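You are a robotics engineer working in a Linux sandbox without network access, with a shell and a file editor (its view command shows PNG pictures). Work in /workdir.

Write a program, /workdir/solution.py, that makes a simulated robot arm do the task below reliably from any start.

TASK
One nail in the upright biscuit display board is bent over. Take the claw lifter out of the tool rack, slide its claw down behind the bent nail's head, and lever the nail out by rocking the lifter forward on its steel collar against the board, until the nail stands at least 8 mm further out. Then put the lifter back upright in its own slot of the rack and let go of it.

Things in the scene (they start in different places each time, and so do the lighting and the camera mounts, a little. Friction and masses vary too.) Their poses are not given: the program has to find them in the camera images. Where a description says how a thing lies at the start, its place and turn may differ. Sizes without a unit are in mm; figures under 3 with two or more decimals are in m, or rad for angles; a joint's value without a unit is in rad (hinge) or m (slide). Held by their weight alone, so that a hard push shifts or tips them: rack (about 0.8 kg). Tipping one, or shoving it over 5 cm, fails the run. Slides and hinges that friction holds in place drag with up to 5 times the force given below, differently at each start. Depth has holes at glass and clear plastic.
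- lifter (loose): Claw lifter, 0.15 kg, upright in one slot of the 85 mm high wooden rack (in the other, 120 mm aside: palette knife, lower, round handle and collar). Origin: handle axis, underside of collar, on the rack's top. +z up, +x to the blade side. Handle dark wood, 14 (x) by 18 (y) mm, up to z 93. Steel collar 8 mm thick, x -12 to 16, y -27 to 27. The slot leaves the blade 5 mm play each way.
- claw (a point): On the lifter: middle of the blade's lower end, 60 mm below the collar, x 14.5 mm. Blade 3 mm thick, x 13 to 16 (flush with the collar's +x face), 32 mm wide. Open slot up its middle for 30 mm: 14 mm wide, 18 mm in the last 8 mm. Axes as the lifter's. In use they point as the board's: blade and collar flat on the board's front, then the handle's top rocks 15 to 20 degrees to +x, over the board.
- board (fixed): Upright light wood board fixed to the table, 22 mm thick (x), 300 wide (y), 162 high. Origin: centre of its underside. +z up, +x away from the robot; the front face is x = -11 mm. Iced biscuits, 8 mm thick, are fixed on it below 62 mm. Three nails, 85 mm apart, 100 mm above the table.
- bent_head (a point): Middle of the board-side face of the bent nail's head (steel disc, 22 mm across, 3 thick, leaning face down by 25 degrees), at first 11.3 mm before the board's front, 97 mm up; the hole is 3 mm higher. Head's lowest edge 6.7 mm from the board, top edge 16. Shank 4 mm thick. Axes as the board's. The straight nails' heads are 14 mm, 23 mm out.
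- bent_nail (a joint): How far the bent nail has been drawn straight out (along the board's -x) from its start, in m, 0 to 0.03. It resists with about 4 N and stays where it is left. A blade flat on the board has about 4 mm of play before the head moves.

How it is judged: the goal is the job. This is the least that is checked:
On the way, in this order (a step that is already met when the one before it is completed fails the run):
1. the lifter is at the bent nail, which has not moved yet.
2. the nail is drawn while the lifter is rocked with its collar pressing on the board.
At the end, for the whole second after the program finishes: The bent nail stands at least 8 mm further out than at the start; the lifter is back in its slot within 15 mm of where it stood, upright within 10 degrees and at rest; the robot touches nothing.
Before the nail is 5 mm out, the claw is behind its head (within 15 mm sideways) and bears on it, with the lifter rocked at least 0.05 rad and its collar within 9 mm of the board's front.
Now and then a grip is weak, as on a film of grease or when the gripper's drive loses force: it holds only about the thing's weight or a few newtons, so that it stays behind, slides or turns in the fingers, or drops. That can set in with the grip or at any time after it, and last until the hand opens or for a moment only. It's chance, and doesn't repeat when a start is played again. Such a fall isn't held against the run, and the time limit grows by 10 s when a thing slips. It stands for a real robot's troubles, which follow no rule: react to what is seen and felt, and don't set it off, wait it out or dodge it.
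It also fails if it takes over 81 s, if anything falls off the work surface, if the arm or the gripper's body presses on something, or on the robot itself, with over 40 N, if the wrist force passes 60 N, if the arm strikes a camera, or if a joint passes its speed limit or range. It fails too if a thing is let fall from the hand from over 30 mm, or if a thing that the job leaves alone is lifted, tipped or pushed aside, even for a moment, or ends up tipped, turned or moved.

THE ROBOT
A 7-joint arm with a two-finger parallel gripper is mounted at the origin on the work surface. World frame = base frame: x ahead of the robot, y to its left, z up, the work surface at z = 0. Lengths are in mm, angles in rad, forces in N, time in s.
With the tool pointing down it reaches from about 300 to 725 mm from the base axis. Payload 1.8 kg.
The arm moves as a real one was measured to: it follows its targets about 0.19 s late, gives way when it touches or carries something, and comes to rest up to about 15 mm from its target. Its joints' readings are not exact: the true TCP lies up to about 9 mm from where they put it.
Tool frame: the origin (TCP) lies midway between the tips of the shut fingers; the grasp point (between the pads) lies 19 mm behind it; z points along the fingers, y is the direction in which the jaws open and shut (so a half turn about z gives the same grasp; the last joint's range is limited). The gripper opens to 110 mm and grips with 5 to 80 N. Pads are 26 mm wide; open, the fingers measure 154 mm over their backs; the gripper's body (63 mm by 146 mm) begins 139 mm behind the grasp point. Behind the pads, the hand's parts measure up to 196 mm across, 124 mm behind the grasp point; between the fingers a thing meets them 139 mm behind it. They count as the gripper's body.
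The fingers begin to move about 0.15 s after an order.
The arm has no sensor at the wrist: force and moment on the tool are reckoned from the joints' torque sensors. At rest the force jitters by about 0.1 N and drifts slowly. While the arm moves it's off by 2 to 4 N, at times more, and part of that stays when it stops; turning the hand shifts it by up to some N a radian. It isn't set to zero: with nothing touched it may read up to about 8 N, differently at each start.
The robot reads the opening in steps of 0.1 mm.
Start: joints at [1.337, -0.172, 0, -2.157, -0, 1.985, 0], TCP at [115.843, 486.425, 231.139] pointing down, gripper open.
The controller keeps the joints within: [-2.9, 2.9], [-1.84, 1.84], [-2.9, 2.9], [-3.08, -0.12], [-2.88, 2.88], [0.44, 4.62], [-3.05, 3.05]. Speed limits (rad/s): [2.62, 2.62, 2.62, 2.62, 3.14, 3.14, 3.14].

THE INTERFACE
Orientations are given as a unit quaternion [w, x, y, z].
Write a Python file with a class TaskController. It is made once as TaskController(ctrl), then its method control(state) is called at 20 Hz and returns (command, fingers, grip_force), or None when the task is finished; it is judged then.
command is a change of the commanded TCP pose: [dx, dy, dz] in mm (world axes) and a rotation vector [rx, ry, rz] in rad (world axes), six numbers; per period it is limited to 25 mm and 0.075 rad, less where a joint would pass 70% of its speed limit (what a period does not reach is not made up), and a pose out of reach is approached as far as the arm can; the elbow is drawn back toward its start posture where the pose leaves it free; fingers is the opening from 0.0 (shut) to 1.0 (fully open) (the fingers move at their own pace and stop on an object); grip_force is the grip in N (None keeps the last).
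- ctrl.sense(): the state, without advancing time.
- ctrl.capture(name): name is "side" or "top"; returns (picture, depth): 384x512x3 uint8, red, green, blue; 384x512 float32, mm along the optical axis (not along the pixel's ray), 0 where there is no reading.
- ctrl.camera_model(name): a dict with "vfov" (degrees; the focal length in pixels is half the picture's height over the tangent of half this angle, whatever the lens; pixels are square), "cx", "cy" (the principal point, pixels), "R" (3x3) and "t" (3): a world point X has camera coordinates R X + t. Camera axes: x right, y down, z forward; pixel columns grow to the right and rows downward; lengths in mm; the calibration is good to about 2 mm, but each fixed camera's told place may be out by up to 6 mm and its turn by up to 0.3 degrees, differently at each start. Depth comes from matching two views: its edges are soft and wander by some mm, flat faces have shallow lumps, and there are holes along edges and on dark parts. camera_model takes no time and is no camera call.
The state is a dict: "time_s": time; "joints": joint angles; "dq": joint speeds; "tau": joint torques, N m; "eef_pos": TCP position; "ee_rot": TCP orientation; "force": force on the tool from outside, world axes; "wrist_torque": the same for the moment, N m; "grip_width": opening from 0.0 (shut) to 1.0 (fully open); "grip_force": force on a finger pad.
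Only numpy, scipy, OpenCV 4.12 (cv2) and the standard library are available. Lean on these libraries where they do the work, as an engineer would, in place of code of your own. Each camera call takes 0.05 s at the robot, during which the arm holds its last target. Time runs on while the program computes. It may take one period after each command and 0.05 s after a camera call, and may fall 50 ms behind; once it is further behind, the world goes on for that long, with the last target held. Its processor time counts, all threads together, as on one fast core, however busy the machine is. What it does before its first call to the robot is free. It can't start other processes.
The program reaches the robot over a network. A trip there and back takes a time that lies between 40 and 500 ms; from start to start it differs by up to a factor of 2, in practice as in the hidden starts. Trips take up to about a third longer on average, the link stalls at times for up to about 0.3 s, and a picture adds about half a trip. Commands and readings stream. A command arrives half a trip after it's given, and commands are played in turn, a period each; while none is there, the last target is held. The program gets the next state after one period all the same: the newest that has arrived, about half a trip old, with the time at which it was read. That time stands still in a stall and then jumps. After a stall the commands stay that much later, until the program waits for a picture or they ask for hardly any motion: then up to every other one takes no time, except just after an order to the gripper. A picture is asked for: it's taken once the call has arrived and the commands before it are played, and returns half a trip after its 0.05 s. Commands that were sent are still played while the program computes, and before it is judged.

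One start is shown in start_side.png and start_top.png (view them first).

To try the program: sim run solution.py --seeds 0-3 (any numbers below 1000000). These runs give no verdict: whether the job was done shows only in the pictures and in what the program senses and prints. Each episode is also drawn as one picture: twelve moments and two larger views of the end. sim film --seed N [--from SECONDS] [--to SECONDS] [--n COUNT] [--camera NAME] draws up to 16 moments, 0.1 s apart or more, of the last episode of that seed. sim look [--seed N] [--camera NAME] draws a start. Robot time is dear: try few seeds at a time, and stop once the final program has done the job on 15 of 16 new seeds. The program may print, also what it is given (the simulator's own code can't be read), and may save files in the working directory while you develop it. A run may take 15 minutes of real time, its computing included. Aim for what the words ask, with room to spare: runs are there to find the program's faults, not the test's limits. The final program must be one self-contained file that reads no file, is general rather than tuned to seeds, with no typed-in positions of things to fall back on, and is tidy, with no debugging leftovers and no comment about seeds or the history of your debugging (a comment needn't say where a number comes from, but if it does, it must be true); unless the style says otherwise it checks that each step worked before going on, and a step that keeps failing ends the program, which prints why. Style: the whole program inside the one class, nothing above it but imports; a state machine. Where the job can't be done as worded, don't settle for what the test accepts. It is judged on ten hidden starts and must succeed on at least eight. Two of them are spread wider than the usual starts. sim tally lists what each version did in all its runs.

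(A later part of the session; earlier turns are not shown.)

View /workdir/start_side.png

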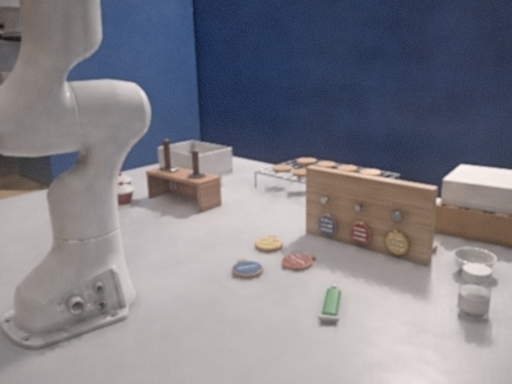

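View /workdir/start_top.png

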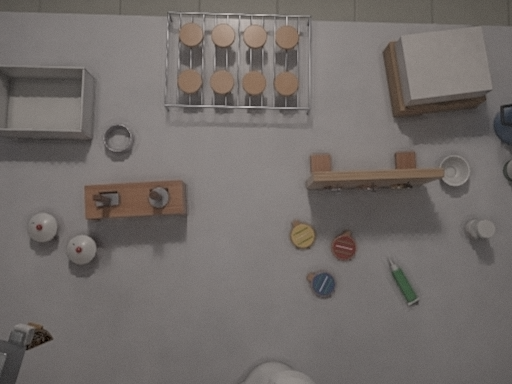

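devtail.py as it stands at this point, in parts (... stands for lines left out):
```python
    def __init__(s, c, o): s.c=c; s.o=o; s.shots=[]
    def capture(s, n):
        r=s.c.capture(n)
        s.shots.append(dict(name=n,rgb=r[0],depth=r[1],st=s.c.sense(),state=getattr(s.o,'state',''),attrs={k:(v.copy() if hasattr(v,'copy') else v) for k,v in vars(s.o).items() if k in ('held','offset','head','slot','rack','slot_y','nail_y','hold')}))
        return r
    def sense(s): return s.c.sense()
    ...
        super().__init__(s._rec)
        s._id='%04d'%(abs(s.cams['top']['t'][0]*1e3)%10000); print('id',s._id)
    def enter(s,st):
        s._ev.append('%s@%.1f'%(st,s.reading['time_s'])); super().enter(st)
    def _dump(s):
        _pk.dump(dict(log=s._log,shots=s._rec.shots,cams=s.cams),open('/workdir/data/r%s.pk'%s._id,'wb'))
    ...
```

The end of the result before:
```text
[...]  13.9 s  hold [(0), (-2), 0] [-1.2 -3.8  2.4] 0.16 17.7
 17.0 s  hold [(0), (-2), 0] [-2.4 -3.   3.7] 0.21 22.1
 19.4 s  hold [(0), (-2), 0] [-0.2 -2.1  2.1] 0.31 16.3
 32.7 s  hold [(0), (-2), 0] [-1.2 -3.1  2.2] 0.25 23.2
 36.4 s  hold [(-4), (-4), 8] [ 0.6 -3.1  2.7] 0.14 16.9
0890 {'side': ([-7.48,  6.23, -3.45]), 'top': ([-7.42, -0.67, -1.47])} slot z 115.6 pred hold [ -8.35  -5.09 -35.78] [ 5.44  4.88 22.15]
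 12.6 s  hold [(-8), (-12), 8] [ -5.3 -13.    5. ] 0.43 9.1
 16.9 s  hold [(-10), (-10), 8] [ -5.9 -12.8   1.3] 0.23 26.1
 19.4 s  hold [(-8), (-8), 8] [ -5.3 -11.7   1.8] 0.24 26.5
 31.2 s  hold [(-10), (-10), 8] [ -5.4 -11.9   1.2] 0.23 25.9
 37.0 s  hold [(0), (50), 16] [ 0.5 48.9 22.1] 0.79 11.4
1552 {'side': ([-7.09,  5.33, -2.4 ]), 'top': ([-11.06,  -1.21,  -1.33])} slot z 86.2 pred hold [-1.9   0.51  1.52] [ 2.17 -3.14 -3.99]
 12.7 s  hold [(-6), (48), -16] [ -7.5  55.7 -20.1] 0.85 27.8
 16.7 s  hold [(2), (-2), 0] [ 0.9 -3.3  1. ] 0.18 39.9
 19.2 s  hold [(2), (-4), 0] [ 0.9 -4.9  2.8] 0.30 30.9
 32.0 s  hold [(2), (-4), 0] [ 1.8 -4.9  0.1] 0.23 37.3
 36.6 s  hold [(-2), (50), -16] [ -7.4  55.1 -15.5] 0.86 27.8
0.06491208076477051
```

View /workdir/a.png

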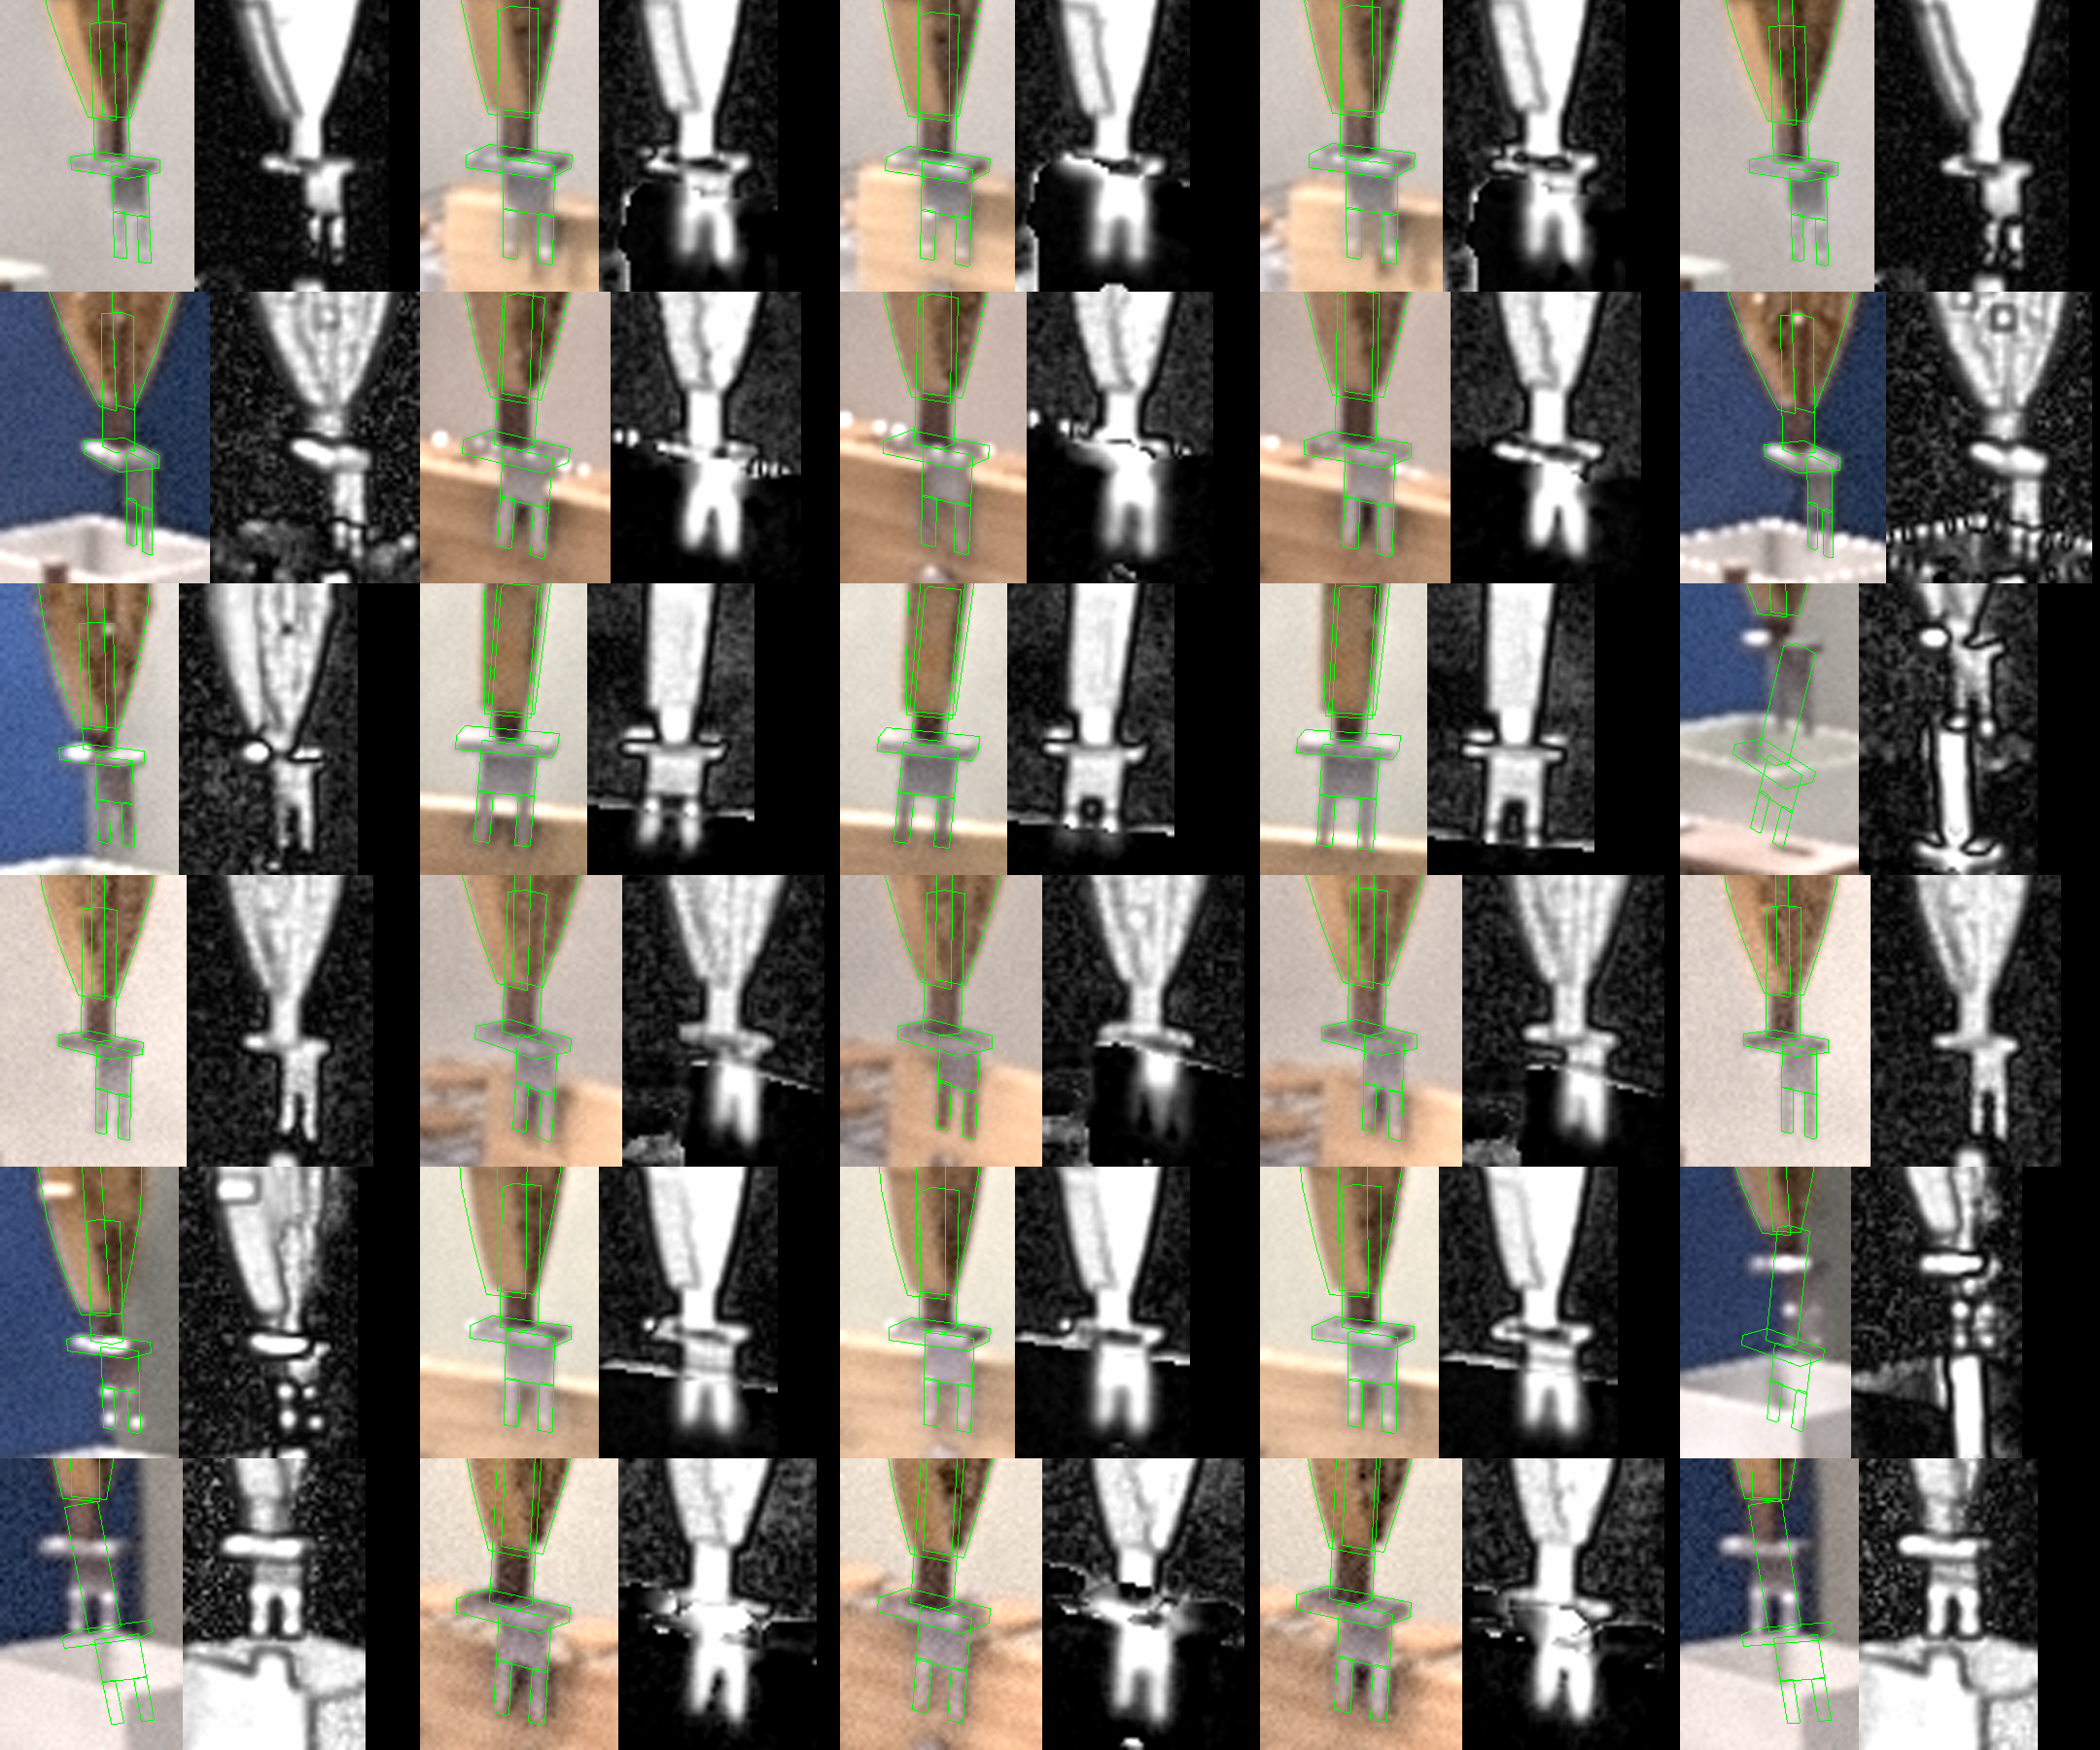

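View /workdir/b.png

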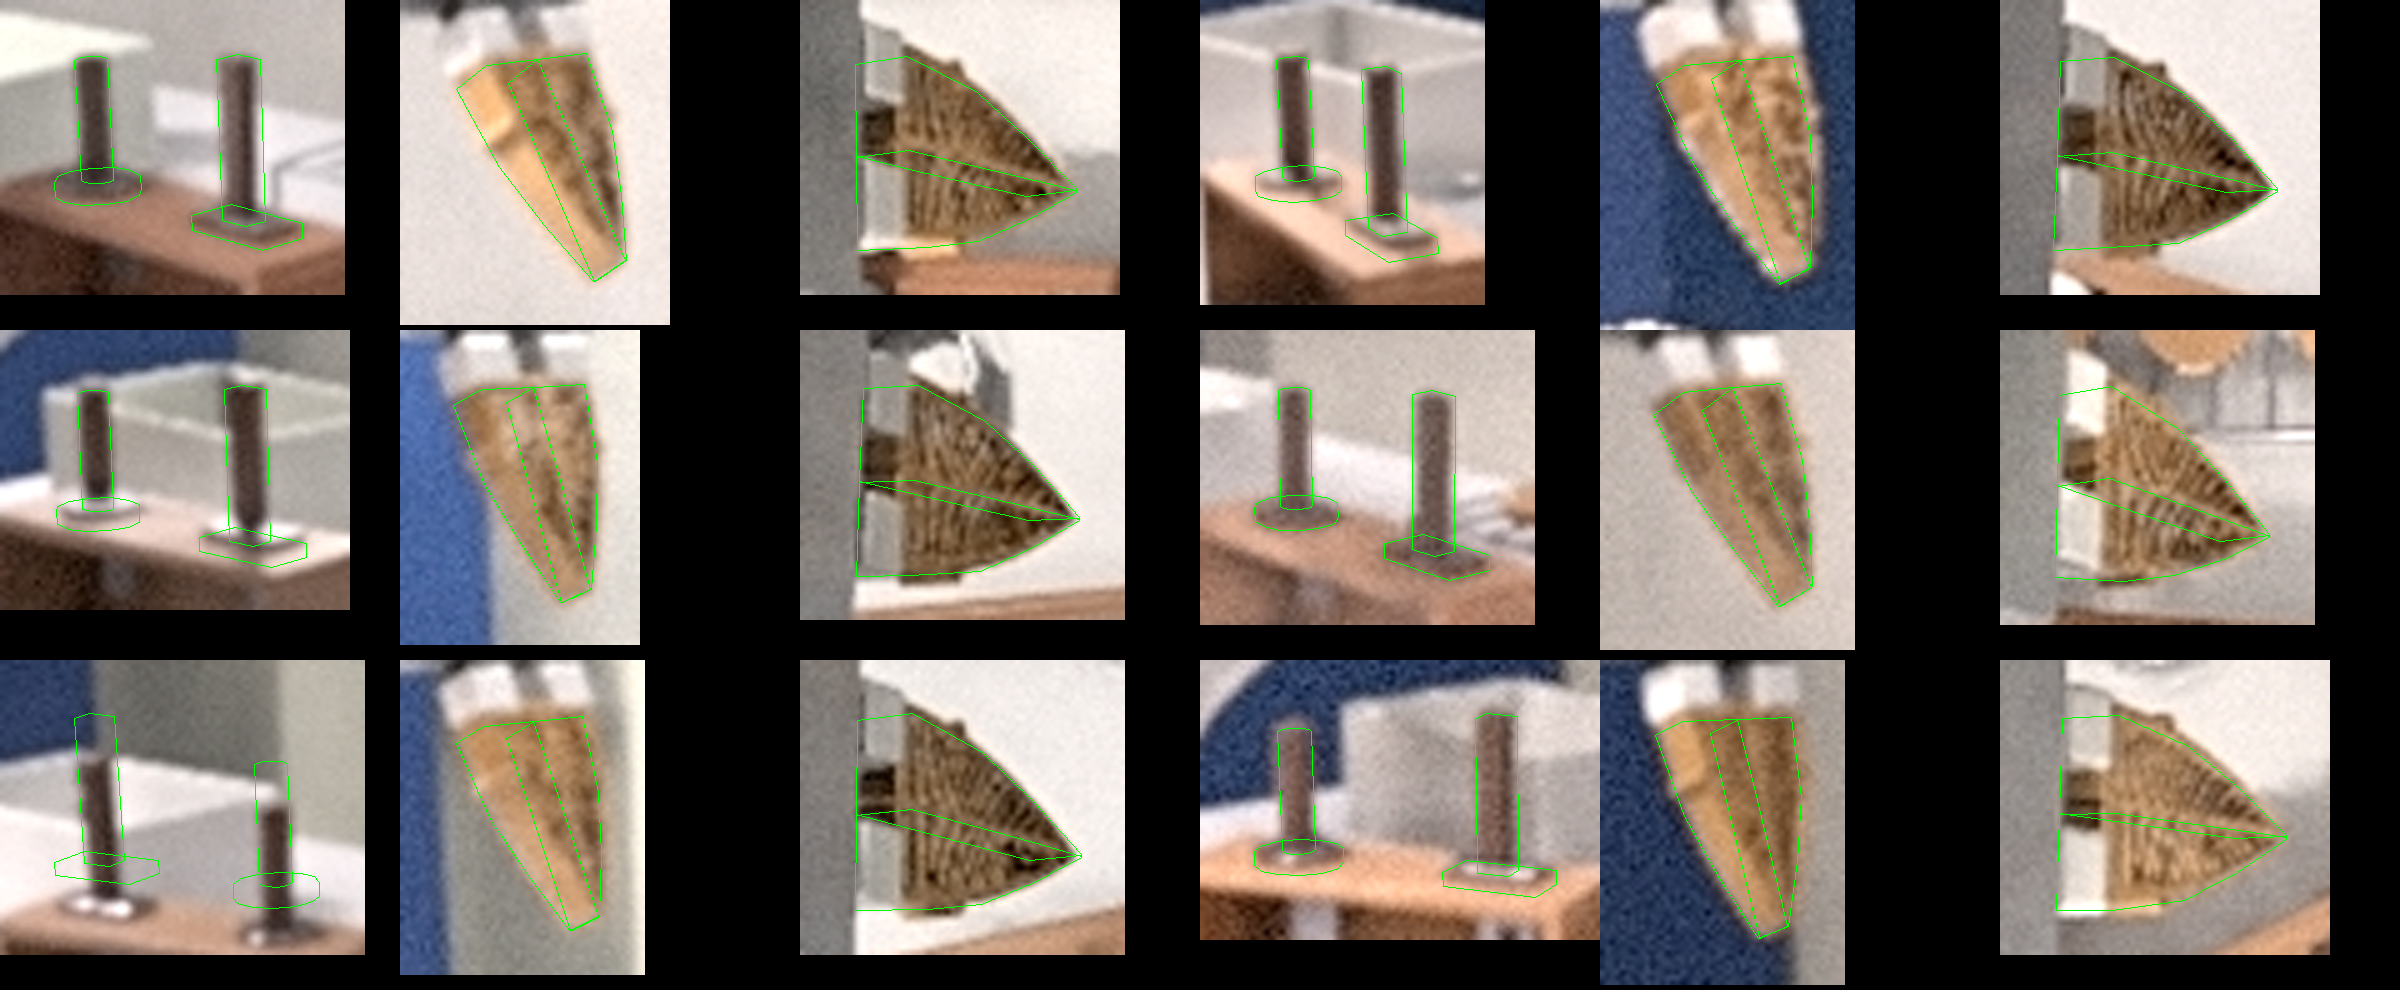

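```bash
cd /workdir; cat > ed.py <<'E'
s=open('solution.py').read()
def R(a,b):
    global s
    assert s.count(a)==1,(s.count(a),a)
    s=s.replace(a,b)
def cut(a,b,new):
    global s
    i=s.index(a);j=s.index(b,i);s=s[:i]+new+s[j:]
def save(): open('solution.py','w').write(s)
E
python3 - <<'E'
from ed import *
cut("    # The job.","    def __init__",'''    # The job.
    GRIP_Z, GRIP_FORCE = 40.0, 70.0                               # fingertips' height on the handle; N
    VIEW_Z, TRAVEL_Z, LOOK_Z, SEAT_Z = 235.0, 190.0, 121.0, 77.5  # heights of the claw
    LEAN, ROCK = -0.025, 0.335                                    # tilt when sliding and when levered
    PRESS = 6.0                                                   # N on the board
    ENOUGH = 9.5                                                  # the nail's draw that counts as done
    LAST_ATTEMPT_S = 62.0                                         # later, there is only time to tidy up
    SLOT_SEARCH = ((0, 0), (0, 0), (4, 0), (-4, 0), (0, 4), (0, -4))
    # Where to go when the grip's force gives out in a state.
    WAY_BACK = {"lift": "lower", "carry": "bring_back", "touch": "withdraw", "align": "withdraw",
                "insert": "withdraw", "lever": "withdraw"}

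''')
cut("        self.held = None ","    def state_survey",'''        self.hold = np.zeros(3)     # how the lifter sits in the fingers, see hold_pose()
        self.grip_sound = True
        self.white, self.backdrop, self.offset = {}, {}, {}
        self.slot_refined = False
        self.nail_out = False
        self.failure = None
        self.tries = {}
        self.enter("survey")

    # ------------------------------------------------------------------ state machine

    def control(self, state):
        self.fresh = state["time_s"] > self.reading["time_s"]
        self.reading = state
        if self.holding:
            self.watch_grip()
        while self.state != "end":
            try:
                return next(self.steps), self.fingers, self.GRIP_FORCE
            except StopIteration as finished:
                self.enter(finished.value)
        self.say("stopped: " + self.failure if self.failure else "done: the nail is out and the lifter is back")
        return None

    def enter(self, state):
        self.state = state
        if state != "end":
            self.steps = getattr(self, "state_" + state)()

    def say(self, text):
        print("%5.1f s  %s" % (self.reading["time_s"], text))

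    def retry(self, step, why, state, otherwise="end", limit=MAX_TRIES):
        """The state that deals with a failed step, or the way out if the step keeps failing."""
        self.say(why)
        self.tries[step] = self.tries.get(step, 0) + 1
        if self.tries[step] < limit:
            return state
        self.failure = why
        return otherwise

    def watch_grip(self):
        if self.gap() < 6:
            self.holding = False
            self.enter(self.retry("drop", "the lifter has left the fingers", "let_go"))
        elif self.grip_sound and self.reading["grip_force"] < 0.3 * self.GRIP_FORCE:
            self.say("the grip has lost its force")
            self.grip_sound = False
            if self.state in self.WAY_BACK:
                self.enter(self.WAY_BACK[self.state])

    def worth_going_on(self):
        if not self.nail_out and not self.failure and self.reading["time_s"] > self.LAST_ATTEMPT_S:
            self.failure = "no time is left for another try at the nail"
        return not self.nail_out and not self.failure

''')
R('''        self.head = self.triangulate(self.head_seen)
        return "grasp"
''','''        self.head = self.triangulate(self.head_seen)
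        self.stands = self.slot
        return "grasp"
''')
cut("    def state_grasp","    # ------------------------------------------------------------------ poses",'''    def state_grasp(self):
        """Grip the handle from above, with the jaws across its thin side."""
        self.fingers, self.hold = 0.5, np.zeros(3)
        grip = self.hand_for(self.stands)
        yield from self.move(self.raised(grip, 80))
        yield from self.settle(4.0)
        if not (yield from self.feel(grip, 70)):
            return self.retry("grasp", "the fingers met something on the way to the handle", "let_go")
        yield from self.settle()
        yield from self.set_fingers(0.0)
        if not 9 < self.gap() < 17:
            return self.retry("grasp", "the fingers did not close on the handle", "let_go")
        self.gripped_at = self.hand()
        self.holding = self.grip_sound = True
        return "lift"

    def state_lift(self):
        """Draw the lifter out of its slot and see how it sits in the fingers."""
        yield from self.move(self.raised(self.path[-1], 85), 70)
        yield from self.move(self.hand_for(self.rack_view()))
        yield from self.settle(3.0)
        if not self.inspect():
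            return self.retry("grip", "the lifter did not come up cleanly", "seat", "seat")
        if not self.slot_refined and np.linalg.norm(self.hold[:2]) < 6:
            self.slot, self.slot_refined = self.slot.copy(), True
            self.slot[:3, 3] = (self.gripped_at @ self.hold_pose([*self.hold[:2], 0]))[:3, 3]
        return "carry"

    def state_lower(self):
        """Undo a lift that has gone wrong, straight down if the blade is still over its slot."""
        if self.path[-1][2, 3] > self.gripped_at[2, 3] + 50:
            yield from self.move(self.raised(self.gripped_at, 100))
            return self.retry("grip", "putting the lifter back to grip it afresh", "bring_back", "bring_back")
        yield from self.feel(self.raised(self.gripped_at, -3), 45)
        return self.retry("grip", "gripping the lifter afresh", "let_go", "let_go")

    def state_carry(self):
        """Bring the claw before the board, above the bent nail."""
        yield from self.travel(self.at_nail(18, self.LOOK_Z + 8))
        yield from self.settle(3.0)
        return "touch" if self.inspect() else "bring_back"

    def state_touch(self):
        """Find the board's front by laying the blade against it."""
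        yield from self.move(self.hand_for(self.at_nail(12, self.LOOK_Z)))
        if (yield from self.feel(self.hand_for(self.at_nail(-25, self.LOOK_Z)), 20)):
            return self.retry("nail", "the blade did not meet the board", "withdraw", "withdraw")
        self.free_axis, self.press = self.head[:3, 0], self.PRESS
        self.stop_at_hand(self.free_axis)
        yield from self.pause(0.3)
        return "align"

    def state_align(self):
        """With the blade on the board, the side camera shows where the nail is from the claw."""
        for _ in range(self.MAX_TRIES):
            if not self.inspect():
                return "withdraw"
            self.locate_head()
            aside = self.claw_from_head()[1]
            yield from self.move(self.hand_for(self.at_nail(0, self.LOOK_Z)), 30)
            yield from self.settle(1.2, self.UP)
            if abs(aside) < 4:
                return "insert"
        return self.retry("nail", "cannot line the claw up with the nail", "withdraw", "withdraw")

    def state_insert(self):
        """Slide the claw down the board, behind the head."""
        yield from self.move(self.hand_for(self.at_nail(0, self.SEAT_Z)), 28)
        yield from self.settle(2.0)
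        _, aside, above = self.claw_from_head()
        if above > self.SEAT_Z - self.HEAD[2] + 6 or abs(aside) > 6:
            return self.retry("nail", "the claw did not go behind the head", "withdraw", "withdraw")
        return "lever"

    def state_lever(self):
        """Rock the lifter forward on its collar."""
        claw_z = self.claw_from_head()[2] + self.HEAD[2]
        angle = self.LEAN
        while self.tilt(self.hand()) < self.ROCK - 0.012:
            if angle > self.ROCK + 0.12:
                return self.retry("nail", "the lifter does not rock far enough", "withdraw", "withdraw")
            angle += self.DT * (0.22 if angle < self.ROCK - 0.02 else 0.035)
            yield self.step(self.hand_for(self.rocked_pose(claw_z, angle)))
        yield from self.pause(0.3)
        return "withdraw"

    def state_withdraw(self):
        """Rock back, slide the claw up off the nail and measure how far the nail stands out."""
        if self.free_axis is not None:
            pivot = self.apply(np.linalg.inv(self.head) @ self.path[-1] @ self.held(), self.PIVOT)
            claw_z = pivot[2] + self.HEAD[2] - self.PIVOT[2] + self.CLAW[2]
            self.press = 0.5 * self.PRESS
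            for angle in np.arange(self.tilt(self.path[-1]), 0, -0.3 * self.DT):
                yield self.step(self.hand_for(self.rocked_pose(claw_z, angle)))
            self.free_axis, self.press = None, 0.0
            yield from self.move(self.hand_for(self.at_nail(1.5, claw_z)))
            yield from self.move(self.hand_for(self.at_nail(1.5, self.LOOK_Z + 4)), 50)
        yield from self.move(self.hand_for(self.at_nail(14, self.LOOK_Z + 12)))
        yield from self.settle(3.0)
        side = self.look("side", 2)
        drawn = self.nail_drawn(side)
        self.say("the nail stands %.1f mm further out" % drawn)
        self.nail_out = drawn > self.ENOUGH
        self.follow_rack(self.look("top"))
        if self.inspect(side) and self.worth_going_on():
            return self.retry("draw", "the nail is not far enough out", "touch", "bring_back", 3)
        return "bring_back"

    def state_bring_back(self):
        """Carry the lifter to the rack and see how it sits in the fingers."""
        yield from self.travel(self.rack_view())
        yield from self.settle(3.0)
        self.inspect()
        return "seat"

    def state_seat(self):
        """Lower the blade into its slot until the collar rests on the rack."""
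        missed = self.tries.get("seat", 0)
        seated = self.hand_for(self.slot @ self.pose([*self.SLOT_SEARCH[missed], 0]))
        yield from self.move(self.raised(seated, 76))
        yield from self.settle(1.2, self.UP)
        yield from self.feel(self.raised(seated, -15), 45)
        short = self.hand()[2, 3] - seated[2, 3]
        self.stop_at_hand(self.UP)
        if short > 9:
            yield from self.move(self.raised(seated, max(80, short + 15)), 70)
            again = "seat" if missed % 3 else "bring_back"
            return self.retry("seat", "the blade did not go into its slot", again, limit=len(self.SLOT_SEARCH))
        self.tries["seat"] = 0
        return "let_go"

    def state_let_go(self):
        """Open the hand and take it out of both cameras' way."""
        self.holding, self.free_axis, self.press = False, None, 0.0
        self.path = [self.hand()] * len(self.path)
        yield from self.set_fingers(0.5)
        yield from self.move(self.raised(self.path[-1], max(20, 225 - self.path[-1][2, 3])))
        aside = self.pose(rotvec=[0, 0, -0.65]) @ self.slot
        aside[:2, 3] *= 430 / np.linalg.norm(aside[:2, 3])
        aside[:3, :3] = self.slot[:3, :3]
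        yield from self.move(self.raised(aside @ np.linalg.inv(self.hold_pose(np.zeros(3))), 120), 260)
        return "check_rack"

    def state_check_rack(self):
        """See that the lifter stands in its slot."""
        yield from self.pause(0.3)
        top = self.look("top")
        self.follow_rack(top)
        stands = self.find_standing(top, self.look("side"))
        if stands is None:
            return self.retry("find", "the lifter does not stand in its slot", "check_rack", limit=2)
        self.stands = stands
        return "grasp" if self.worth_going_on() else "end"

''')
cut("    def nominal_hold","    def at_nail",'''    def hold_pose(self, hold):
        """The lifter in the tool frame, slid across and along the fingers (mm) and turned (0.01 rad)."""
        between_pads = self.pose([0, 0, self.GRIP_Z], self.HAND_DOWN)
        return self.pose([hold[0], 0, hold[1]], [0, hold[2] / 100, 0]) @ between_pads

    def held(self):
        return self.hold_pose(self.hold)

    def hand_for(self, lifter):
        return lifter @ np.linalg.inv(self.held())

''')
R("    OPENING = 110.0\n","    OPENING = 110.0\n    UP = np.array([0.0, 0.0, 1.0])\n    HAND_DOWN = np.array([1, 1, 0]) * np.pi / np.sqrt(2)    # rotation vector: fingers down, jaws along x\n")
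R("self.pose(rotvec=np.array([1, 1, 0]) * np.pi / np.sqrt(2))","self.pose(rotvec=self.HAND_DOWN)")
cut("    def rocked(self)","    def clear_of_base",'''    def tilt(self, hand):
        """How far the lifter's top leans over the board with the hand in that pose."""
        up = (np.linalg.inv(self.head) @ hand @ self.held())[:3, 2]
        return np.arctan2(up[0], up[2])

    def claw_from_head(self):
        return self.apply(np.linalg.inv(self.head) @ self.hand() @ self.held(), self.CLAW)

''')
cut("    def rack_view","    def showing_pose",'''    def rack_view(self):
        """The lifter high above its slot, in the side camera's sight and nearly facing it."""
        point = np.array([*self.slot[:2, 3], self.VIEW_Z - self.CLAW[2]])
        for _ in range(30):
            if not self.clear_of_base(point):
                point[1] -= 10
        ray = point - self.eye("side")
        return self.pose(point, [0, 0, np.arctan2(ray[1], ray[0]) - 0.3])

''')
R("self.apply(self.held, self.PIVOT)","self.apply(self.held(), self.PIVOT)")
R("turn / 0.6, np.sqrt(turn / 1.5))","turn / 0.7, np.sqrt(turn / 1.5))")
cut("    def travel","    # ------------------------------------------------------------------ shapes",'''    def travel(self, lifter):
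        """Carry the lifter to a pose by way of a height that clears the rack's tools and the board."""
        for place in (self.path[-1] @ self.held(), lifter):
            rise = max(0, self.TRAVEL_Z - self.apply(place, self.CLAW)[2])
            yield from self.move(self.hand_for(self.raised(place, rise)))
        yield from self.move(self.hand_for(lifter))

    def settle(self, tolerance=1.5, ignore=None):
        """Wait, for two seconds at most, until the hand is still and at the end of its path."""
        good = 0
        for _ in range(40):
            yield self.step()
            error = self.error(self.path[-1], ignore)
            speed = np.linalg.norm(self.jacobian(self.TCP)[:3] @ self.reading["dq"]) * 1000
            near = np.linalg.norm(error[:3]) < tolerance and np.linalg.norm(error[3:]) < 0.008 * tolerance
            good = good + self.fresh if near and speed < 8 else 0
            if good >= 2:
                return

    def feel(self, target, speed):
        """Move straight toward a pose, never far ahead of the hand. False if something blocks it."""
        start = self.path[-1]
        change = self.difference(target, start)
        length = np.linalg.norm(change[:3]) + 1e-6
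        axis = change[:3] / length
        done, trail = 0.0, []
        while True:
            reached = (self.hand()[:3, 3] - start[:3, 3]) @ axis
            if done >= length and reached > length - 5:
                return True
            limit = min(length, reached + 0.4 * speed + 8)
            if self.fresh:
                trail.append(reached)
            if done >= limit - 0.5 and len(trail) > 14 and reached - trail[-8] < 0.7:
                return False
            done = max(done, min(done + speed * self.DT, limit))
            yield self.step(self.displaced(start, change * done / length), axis)

    def set_fingers(self, opening):
        """Order an opening and wait until the fingers have stopped."""
        self.fingers, before, gaps = opening, self.gap(), []
        for count in range(50):
            yield self.step()
            if self.fresh:
                gaps.append(self.gap())
            if len(gaps) > 3 and np.ptp(gaps[-3:]) < 0.25 and (abs(gaps[-1] - before) > 3 or count > 20):
                return

    def stop_at_hand(self, axis):
        """Bring the path back along an axis to where the hand really is."""
        behind = axis * (axis @ (self.hand()[:3, 3] - self.path[-1][:3, 3]))
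        self.path = [self.pose(behind) @ self.path[-1]] * len(self.path)

''')
cut("    def find_handles","    def find_fingers",'''    def find_handles(self, side, rack):
        """The rack's pose as the side camera has it: the guess, slid sideways onto the two dark handles."""
        handles = self.stocked_rack(self.slot_y)[-1]
        middles = [shape.clip([-np.inf, -np.inf, 125], [np.inf, np.inf, 150]) for shape in handles]
        right = self.across("side", rack[:3, 3])[0]
        region = self.region(side, self.placed(rack, [middles]), 6)
        x, _ = self.fit(side, "cool", lambda x: self.placed(self.pose(x * right) @ rack, [handles]), [0.0], (2, 0), region)
        return self.pose(x * right) @ rack

    def follow_rack(self, top):
        """Move the slot along with the rack if that has been pushed."""
        rack, left = self.fit_on_table(top, self.rack, [self.rack_shape()])
        before, now = (pose @ self.in_rack for pose in (self.rack, rack))
        change = self.difference(now, before)
        self.say("rack %s %.2f" % (change.round(2), left))
        if left < 0.6 and np.linalg.norm(change[:3]) > 2.5:
            self.rack, self.slot = rack, self.displaced(self.slot, change)

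    def find_standing(self, top, side):
        """The lifter's pose in the arm's frame if it stands upright at its slot, or None."""
        slot, (_, collar, handle) = self.rack @ self.in_rack, self.lifter_shape()
        region = self.region(top, self.placed(slot, [collar]), 5)
        seen, left = self.fit_on_table(top, slot, [collar, handle], region)
        change = self.difference(seen, slot)
        stands = self.displaced(self.slot, change)
        upper = self.placed(self.pose(self.offset["side"]) @ stands, [[self.box((-5, 5), (-6, 6), (45, 85))]])
        there = self.region(side, upper, 0)
        brown = np.mean(side["warm"][there] > 0.04) if len(there[0]) > 20 else 1.0
        self.say("standing %s %.2f %.2f" % (change.round(2), left, brown))
        return stands if left < 0.5 and np.linalg.norm(change[:3]) < 10 and brown > 0.3 else None

''')
R('''    def fit_on_table(self, view, guess, groups):''','''    def fit_on_table(self, view, guess, groups, region=None):''')
R("np.zeros(3), (2, 0))","np.zeros(3), (2, 0), region)")
R('''        in_rack = self.pose([self.SLOT_X, self.slot_y, self.RACK_TOP])
        self.slot_seen = {"top": self.rack @ in_rack, "side": rack_side @ in_rack}''','''        self.in_rack = self.pose([self.SLOT_X, self.slot_y, self.RACK_TOP])
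        self.slot_seen = {"top": self.rack @ self.in_rack, "side": rack_side @ self.in_rack}''')
import ed
i=ed.s.index("    def hold_pose",ed.s.index("def find_fingers"));j=ed.s.index("    def find_hold");ed.s=ed.s[:i]+ed.s[j:]
R("        return hold\n","        return hold if left < 0.65 else None\n")
cut("    def inspect","    def locate_head",'''    def inspect(self, side=None):
        """Update the hold from the side camera; False if the grip is no longer to be trusted."""
        hold = self.find_hold(side or self.look("side"))
        if hold is None:
            self.say("cannot make out the lifter in the fingers")
            return False
        if self.grip_sound and np.any(abs(hold - self.hold) > [9, 8, 13]):
            self.say("the lifter has slipped in the fingers")
            self.grip_sound = False
        self.hold = hold
        return self.grip_sound

''')
R("self.hand() @ self.held, self.CLAW)\n        self.head","self.hand() @ self.held(), self.CLAW)\n        self.head")
save()
E
sed -i "s/('held','offset','head','slot','rack','slot_y','nail_y','hold')/('offset','head','slot','rack','slot_y','nail_y','hold')/" devtail.py
python3 - <<'E'
s=open('/workdir/devtail.py').read()
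s=s.replace("        s._ev.append('%s@","        if st=='withdraw': print('   tilt %.3f claw %s'%(s.tilt(s.hand()),s.claw_from_head().round(1)))\n        if st=='lever': print('   inserted',s.claw_from_head().round(1))\n        if st=='let_go': print('   seated',(np.linalg.inv(s.slot)@s.hand()@s.held())[:3,3].round(1))\n        s._ev.append('%s@")
open('/workdir/devtail.py','w').write(s)
E
grep -n "self.held\b[^(]" solution.py; sh go.sh 3,5,6,7 2>&1 | sed 's/np.int64//g' || true
```

```text
seed 3: ran (43.08 s, 0.63 s of it while the program computed)
  peaks (forces smoothed over 0.04 s; joint_speed as a share of its limit): {'wrist_N': 7.6, 'joint_speed': 0.41}
  printed:
    id 5922
     12.9 s  hold [(6), (0), 0] [2.3 0.1 2.5] 0.35 15.6
     16.9 s  hold [(2), (0), 0] [ 2.1 -1.4  0.5] 0.24 32.5
     19.2 s  hold [(2), (0), 0] [ 2.7 -1.4  1.2] 0.26 27.6
       inserted [ 11.9  -0.2 -17.7]
       tilt 0.334 claw [ -9.6  -0.7 -14.7]
     29.1 s  the nail stands 16.8 mm further out
     29.4 s  rack [ 0.04 -0.37  0.    0.    0.    0.  ] 0.53
     29.4 s  hold [(2), (0), 0] [ 2.6 -1.3  0.5] 0.25 32.0
     33.5 s  hold [(2), (0), 0] [ 2.2 -0.7  2.7] 0.38 15.7
       seated [3.1 0.9 1. ]
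     41.5 s  rack [ 0.03 -0.06  0.    0.    0.    0.  ] 0.48
     41.7 s  standing [4.48 2.24 0.   0.   0.   0.02] 0.16 0.79
     41.7 s  done: the nail is out and the lifter is back
    survey@0.0 calibrate@1.0 grasp@4.8 lift@9.6 carry@12.9 touch@16.9 align@19.0 insert@20.1 lever@22.5 withdraw@25.1 bring_back@29.4 seat@33.5 let_go@38.0 check_rack@40.9 end@41.7
seed 5: ran (44.97 s, 0.66 s of it while the program computed)
  peaks (forces smoothed over 0.04 s; joint_speed as a share of its limit): {'wrist_N': 7.93, 'joint_speed': 0.32}
  printed:
    id 0890
     13.5 s  hold [(0), (0), 0] [-0.4 -1.3  0.7] 0.45 11.8
     17.6 s  hold [(-2), (0), 0] [-3.7 -1.6  2.2] 0.25 28.2
     20.0 s  hold [(-6), (2), 8] [-2.6 -0.4  2.2] 0.22 30.0
     21.2 s  hold [(-6), (2), 8] [-2.6 -0.2  2.6] 0.23 28.6
       inserted [ 11.7  -0.4 -17.8]
       tilt 0.333 claw [-11.1  -1.6 -13.7]
     30.2 s  the nail stands 13.5 mm further out
     30.6 s  rack [-0.02 -0.1   0.    0.    0.   -0.  ] 0.41
     30.6 s  hold [(-2), (0), 0] [-2.9 -0.8  1.8] 0.22 28.7
     34.6 s  hold [(0), (-4), 0] [-1.4 -1.6  2.1] 0.58 12.1
       seated [ 2.8 -0.1  0.6]
     43.4 s  rack [ 0.05 -0.39  0.    0.    0.   -0.  ] 0.44
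     43.6 s  standing [ 3.96  2.38  0.    0.    0.   -0.02] 0.37 0.80
     43.6 s  done: the nail is out and the lifter is back
    survey@0.0 calibrate@1.0 grasp@5.9 lift@10.2 carry@13.5 touch@17.6 align@19.8 insert@21.4 lever@23.8 withdraw@26.3 bring_back@30.6 seat@34.6 let_go@39.5 check_rack@42.7 end@43.6
seed 6: ran (44.38 s, 0.72 s of it while the program computed)
  peaks (forces smoothed over 0.04 s; joint_speed as a share of its limit): {'wrist_N': 8.29, 'joint_speed': 0.33}
  printed:
    id 1552
     12.8 s  hold [(2), (0), 0] [ 4.5 -0.  -1.5] 0.22 22.3
     16.6 s  hold [(2), (0), 0] [ 3.7 -0.6 -0.4] 0.23 40.1
     19.1 s  hold [(4), (0), 0] [ 3.  -1.1  2. ] 0.31 32.1
     21.6 s  hold [(4), (0), 0] [3.2 1.1 2.7] 0.27 37.2
       inserted [ 12.1  -1.3 -18.1]
       tilt 0.337 claw [-10.8  -0.9 -15.1]
     31.0 s  the nail stands 12.0 mm further out
     31.3 s  rack [ 0.18 -0.02  0.    0.    0.    0.  ] 0.35
     31.3 s  hold [(4), (0), 0] [ 3.8 -1.2  0.6] 0.21 38.5
     35.1 s  hold [(4), (0), 0] [ 5.  -0.1 -0.3] 0.22 25.0
       seated [ 3.4  0.1 -0.2]
     42.8 s  rack [ 0.07 -0.13 -0.    0.    0.   -0.  ] 0.45
     43.0 s  standing [3.13 2.04 0.   0.   0.   0.03] 0.11 0.76
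     43.0 s  done: the nail is out and the lifter is back
    survey@0.0 calibrate@0.9 grasp@4.5 lift@9.3 carry@12.8 touch@16.6 align@18.8 insert@21.9 lever@24.3 withdraw@26.9 bring_back@31.3 seat@35.1 let_go@39.3 check_rack@42.2 end@43.0
seed 7: ran (8.27 s, 0.26 s of it while the program computed)
  peaks (forces smoothed over 0.04 s; joint_speed as a share of its limit): {'wrist_N': 1.01, 'joint_speed': 0.19}
  printed:
    id 1013
      5.4 s  cannot see the fingers in the side camera
      6.0 s  cannot see the fingers in the side camera
      6.4 s  cannot see the fingers in the side camera
      6.9 s  cannot see the fingers in the side camera
      6.9 s  stopped: cannot see the fingers in the side camera
    survey@0.0 calibrate@1.2 calibrate@5.4 calibrate@6.0 calibrate@6.4 end@6.9
seed 3 drawn, picture: /workdir/pics/film_20_3.png
seed 5 drawn, picture: /workdir/pics/film_20_5.png
seed 6 drawn, picture: /workdir/pics/film_20_6.png
seed 7 drawn, picture: /workdir/pics/film_20_7.png
4 run
```

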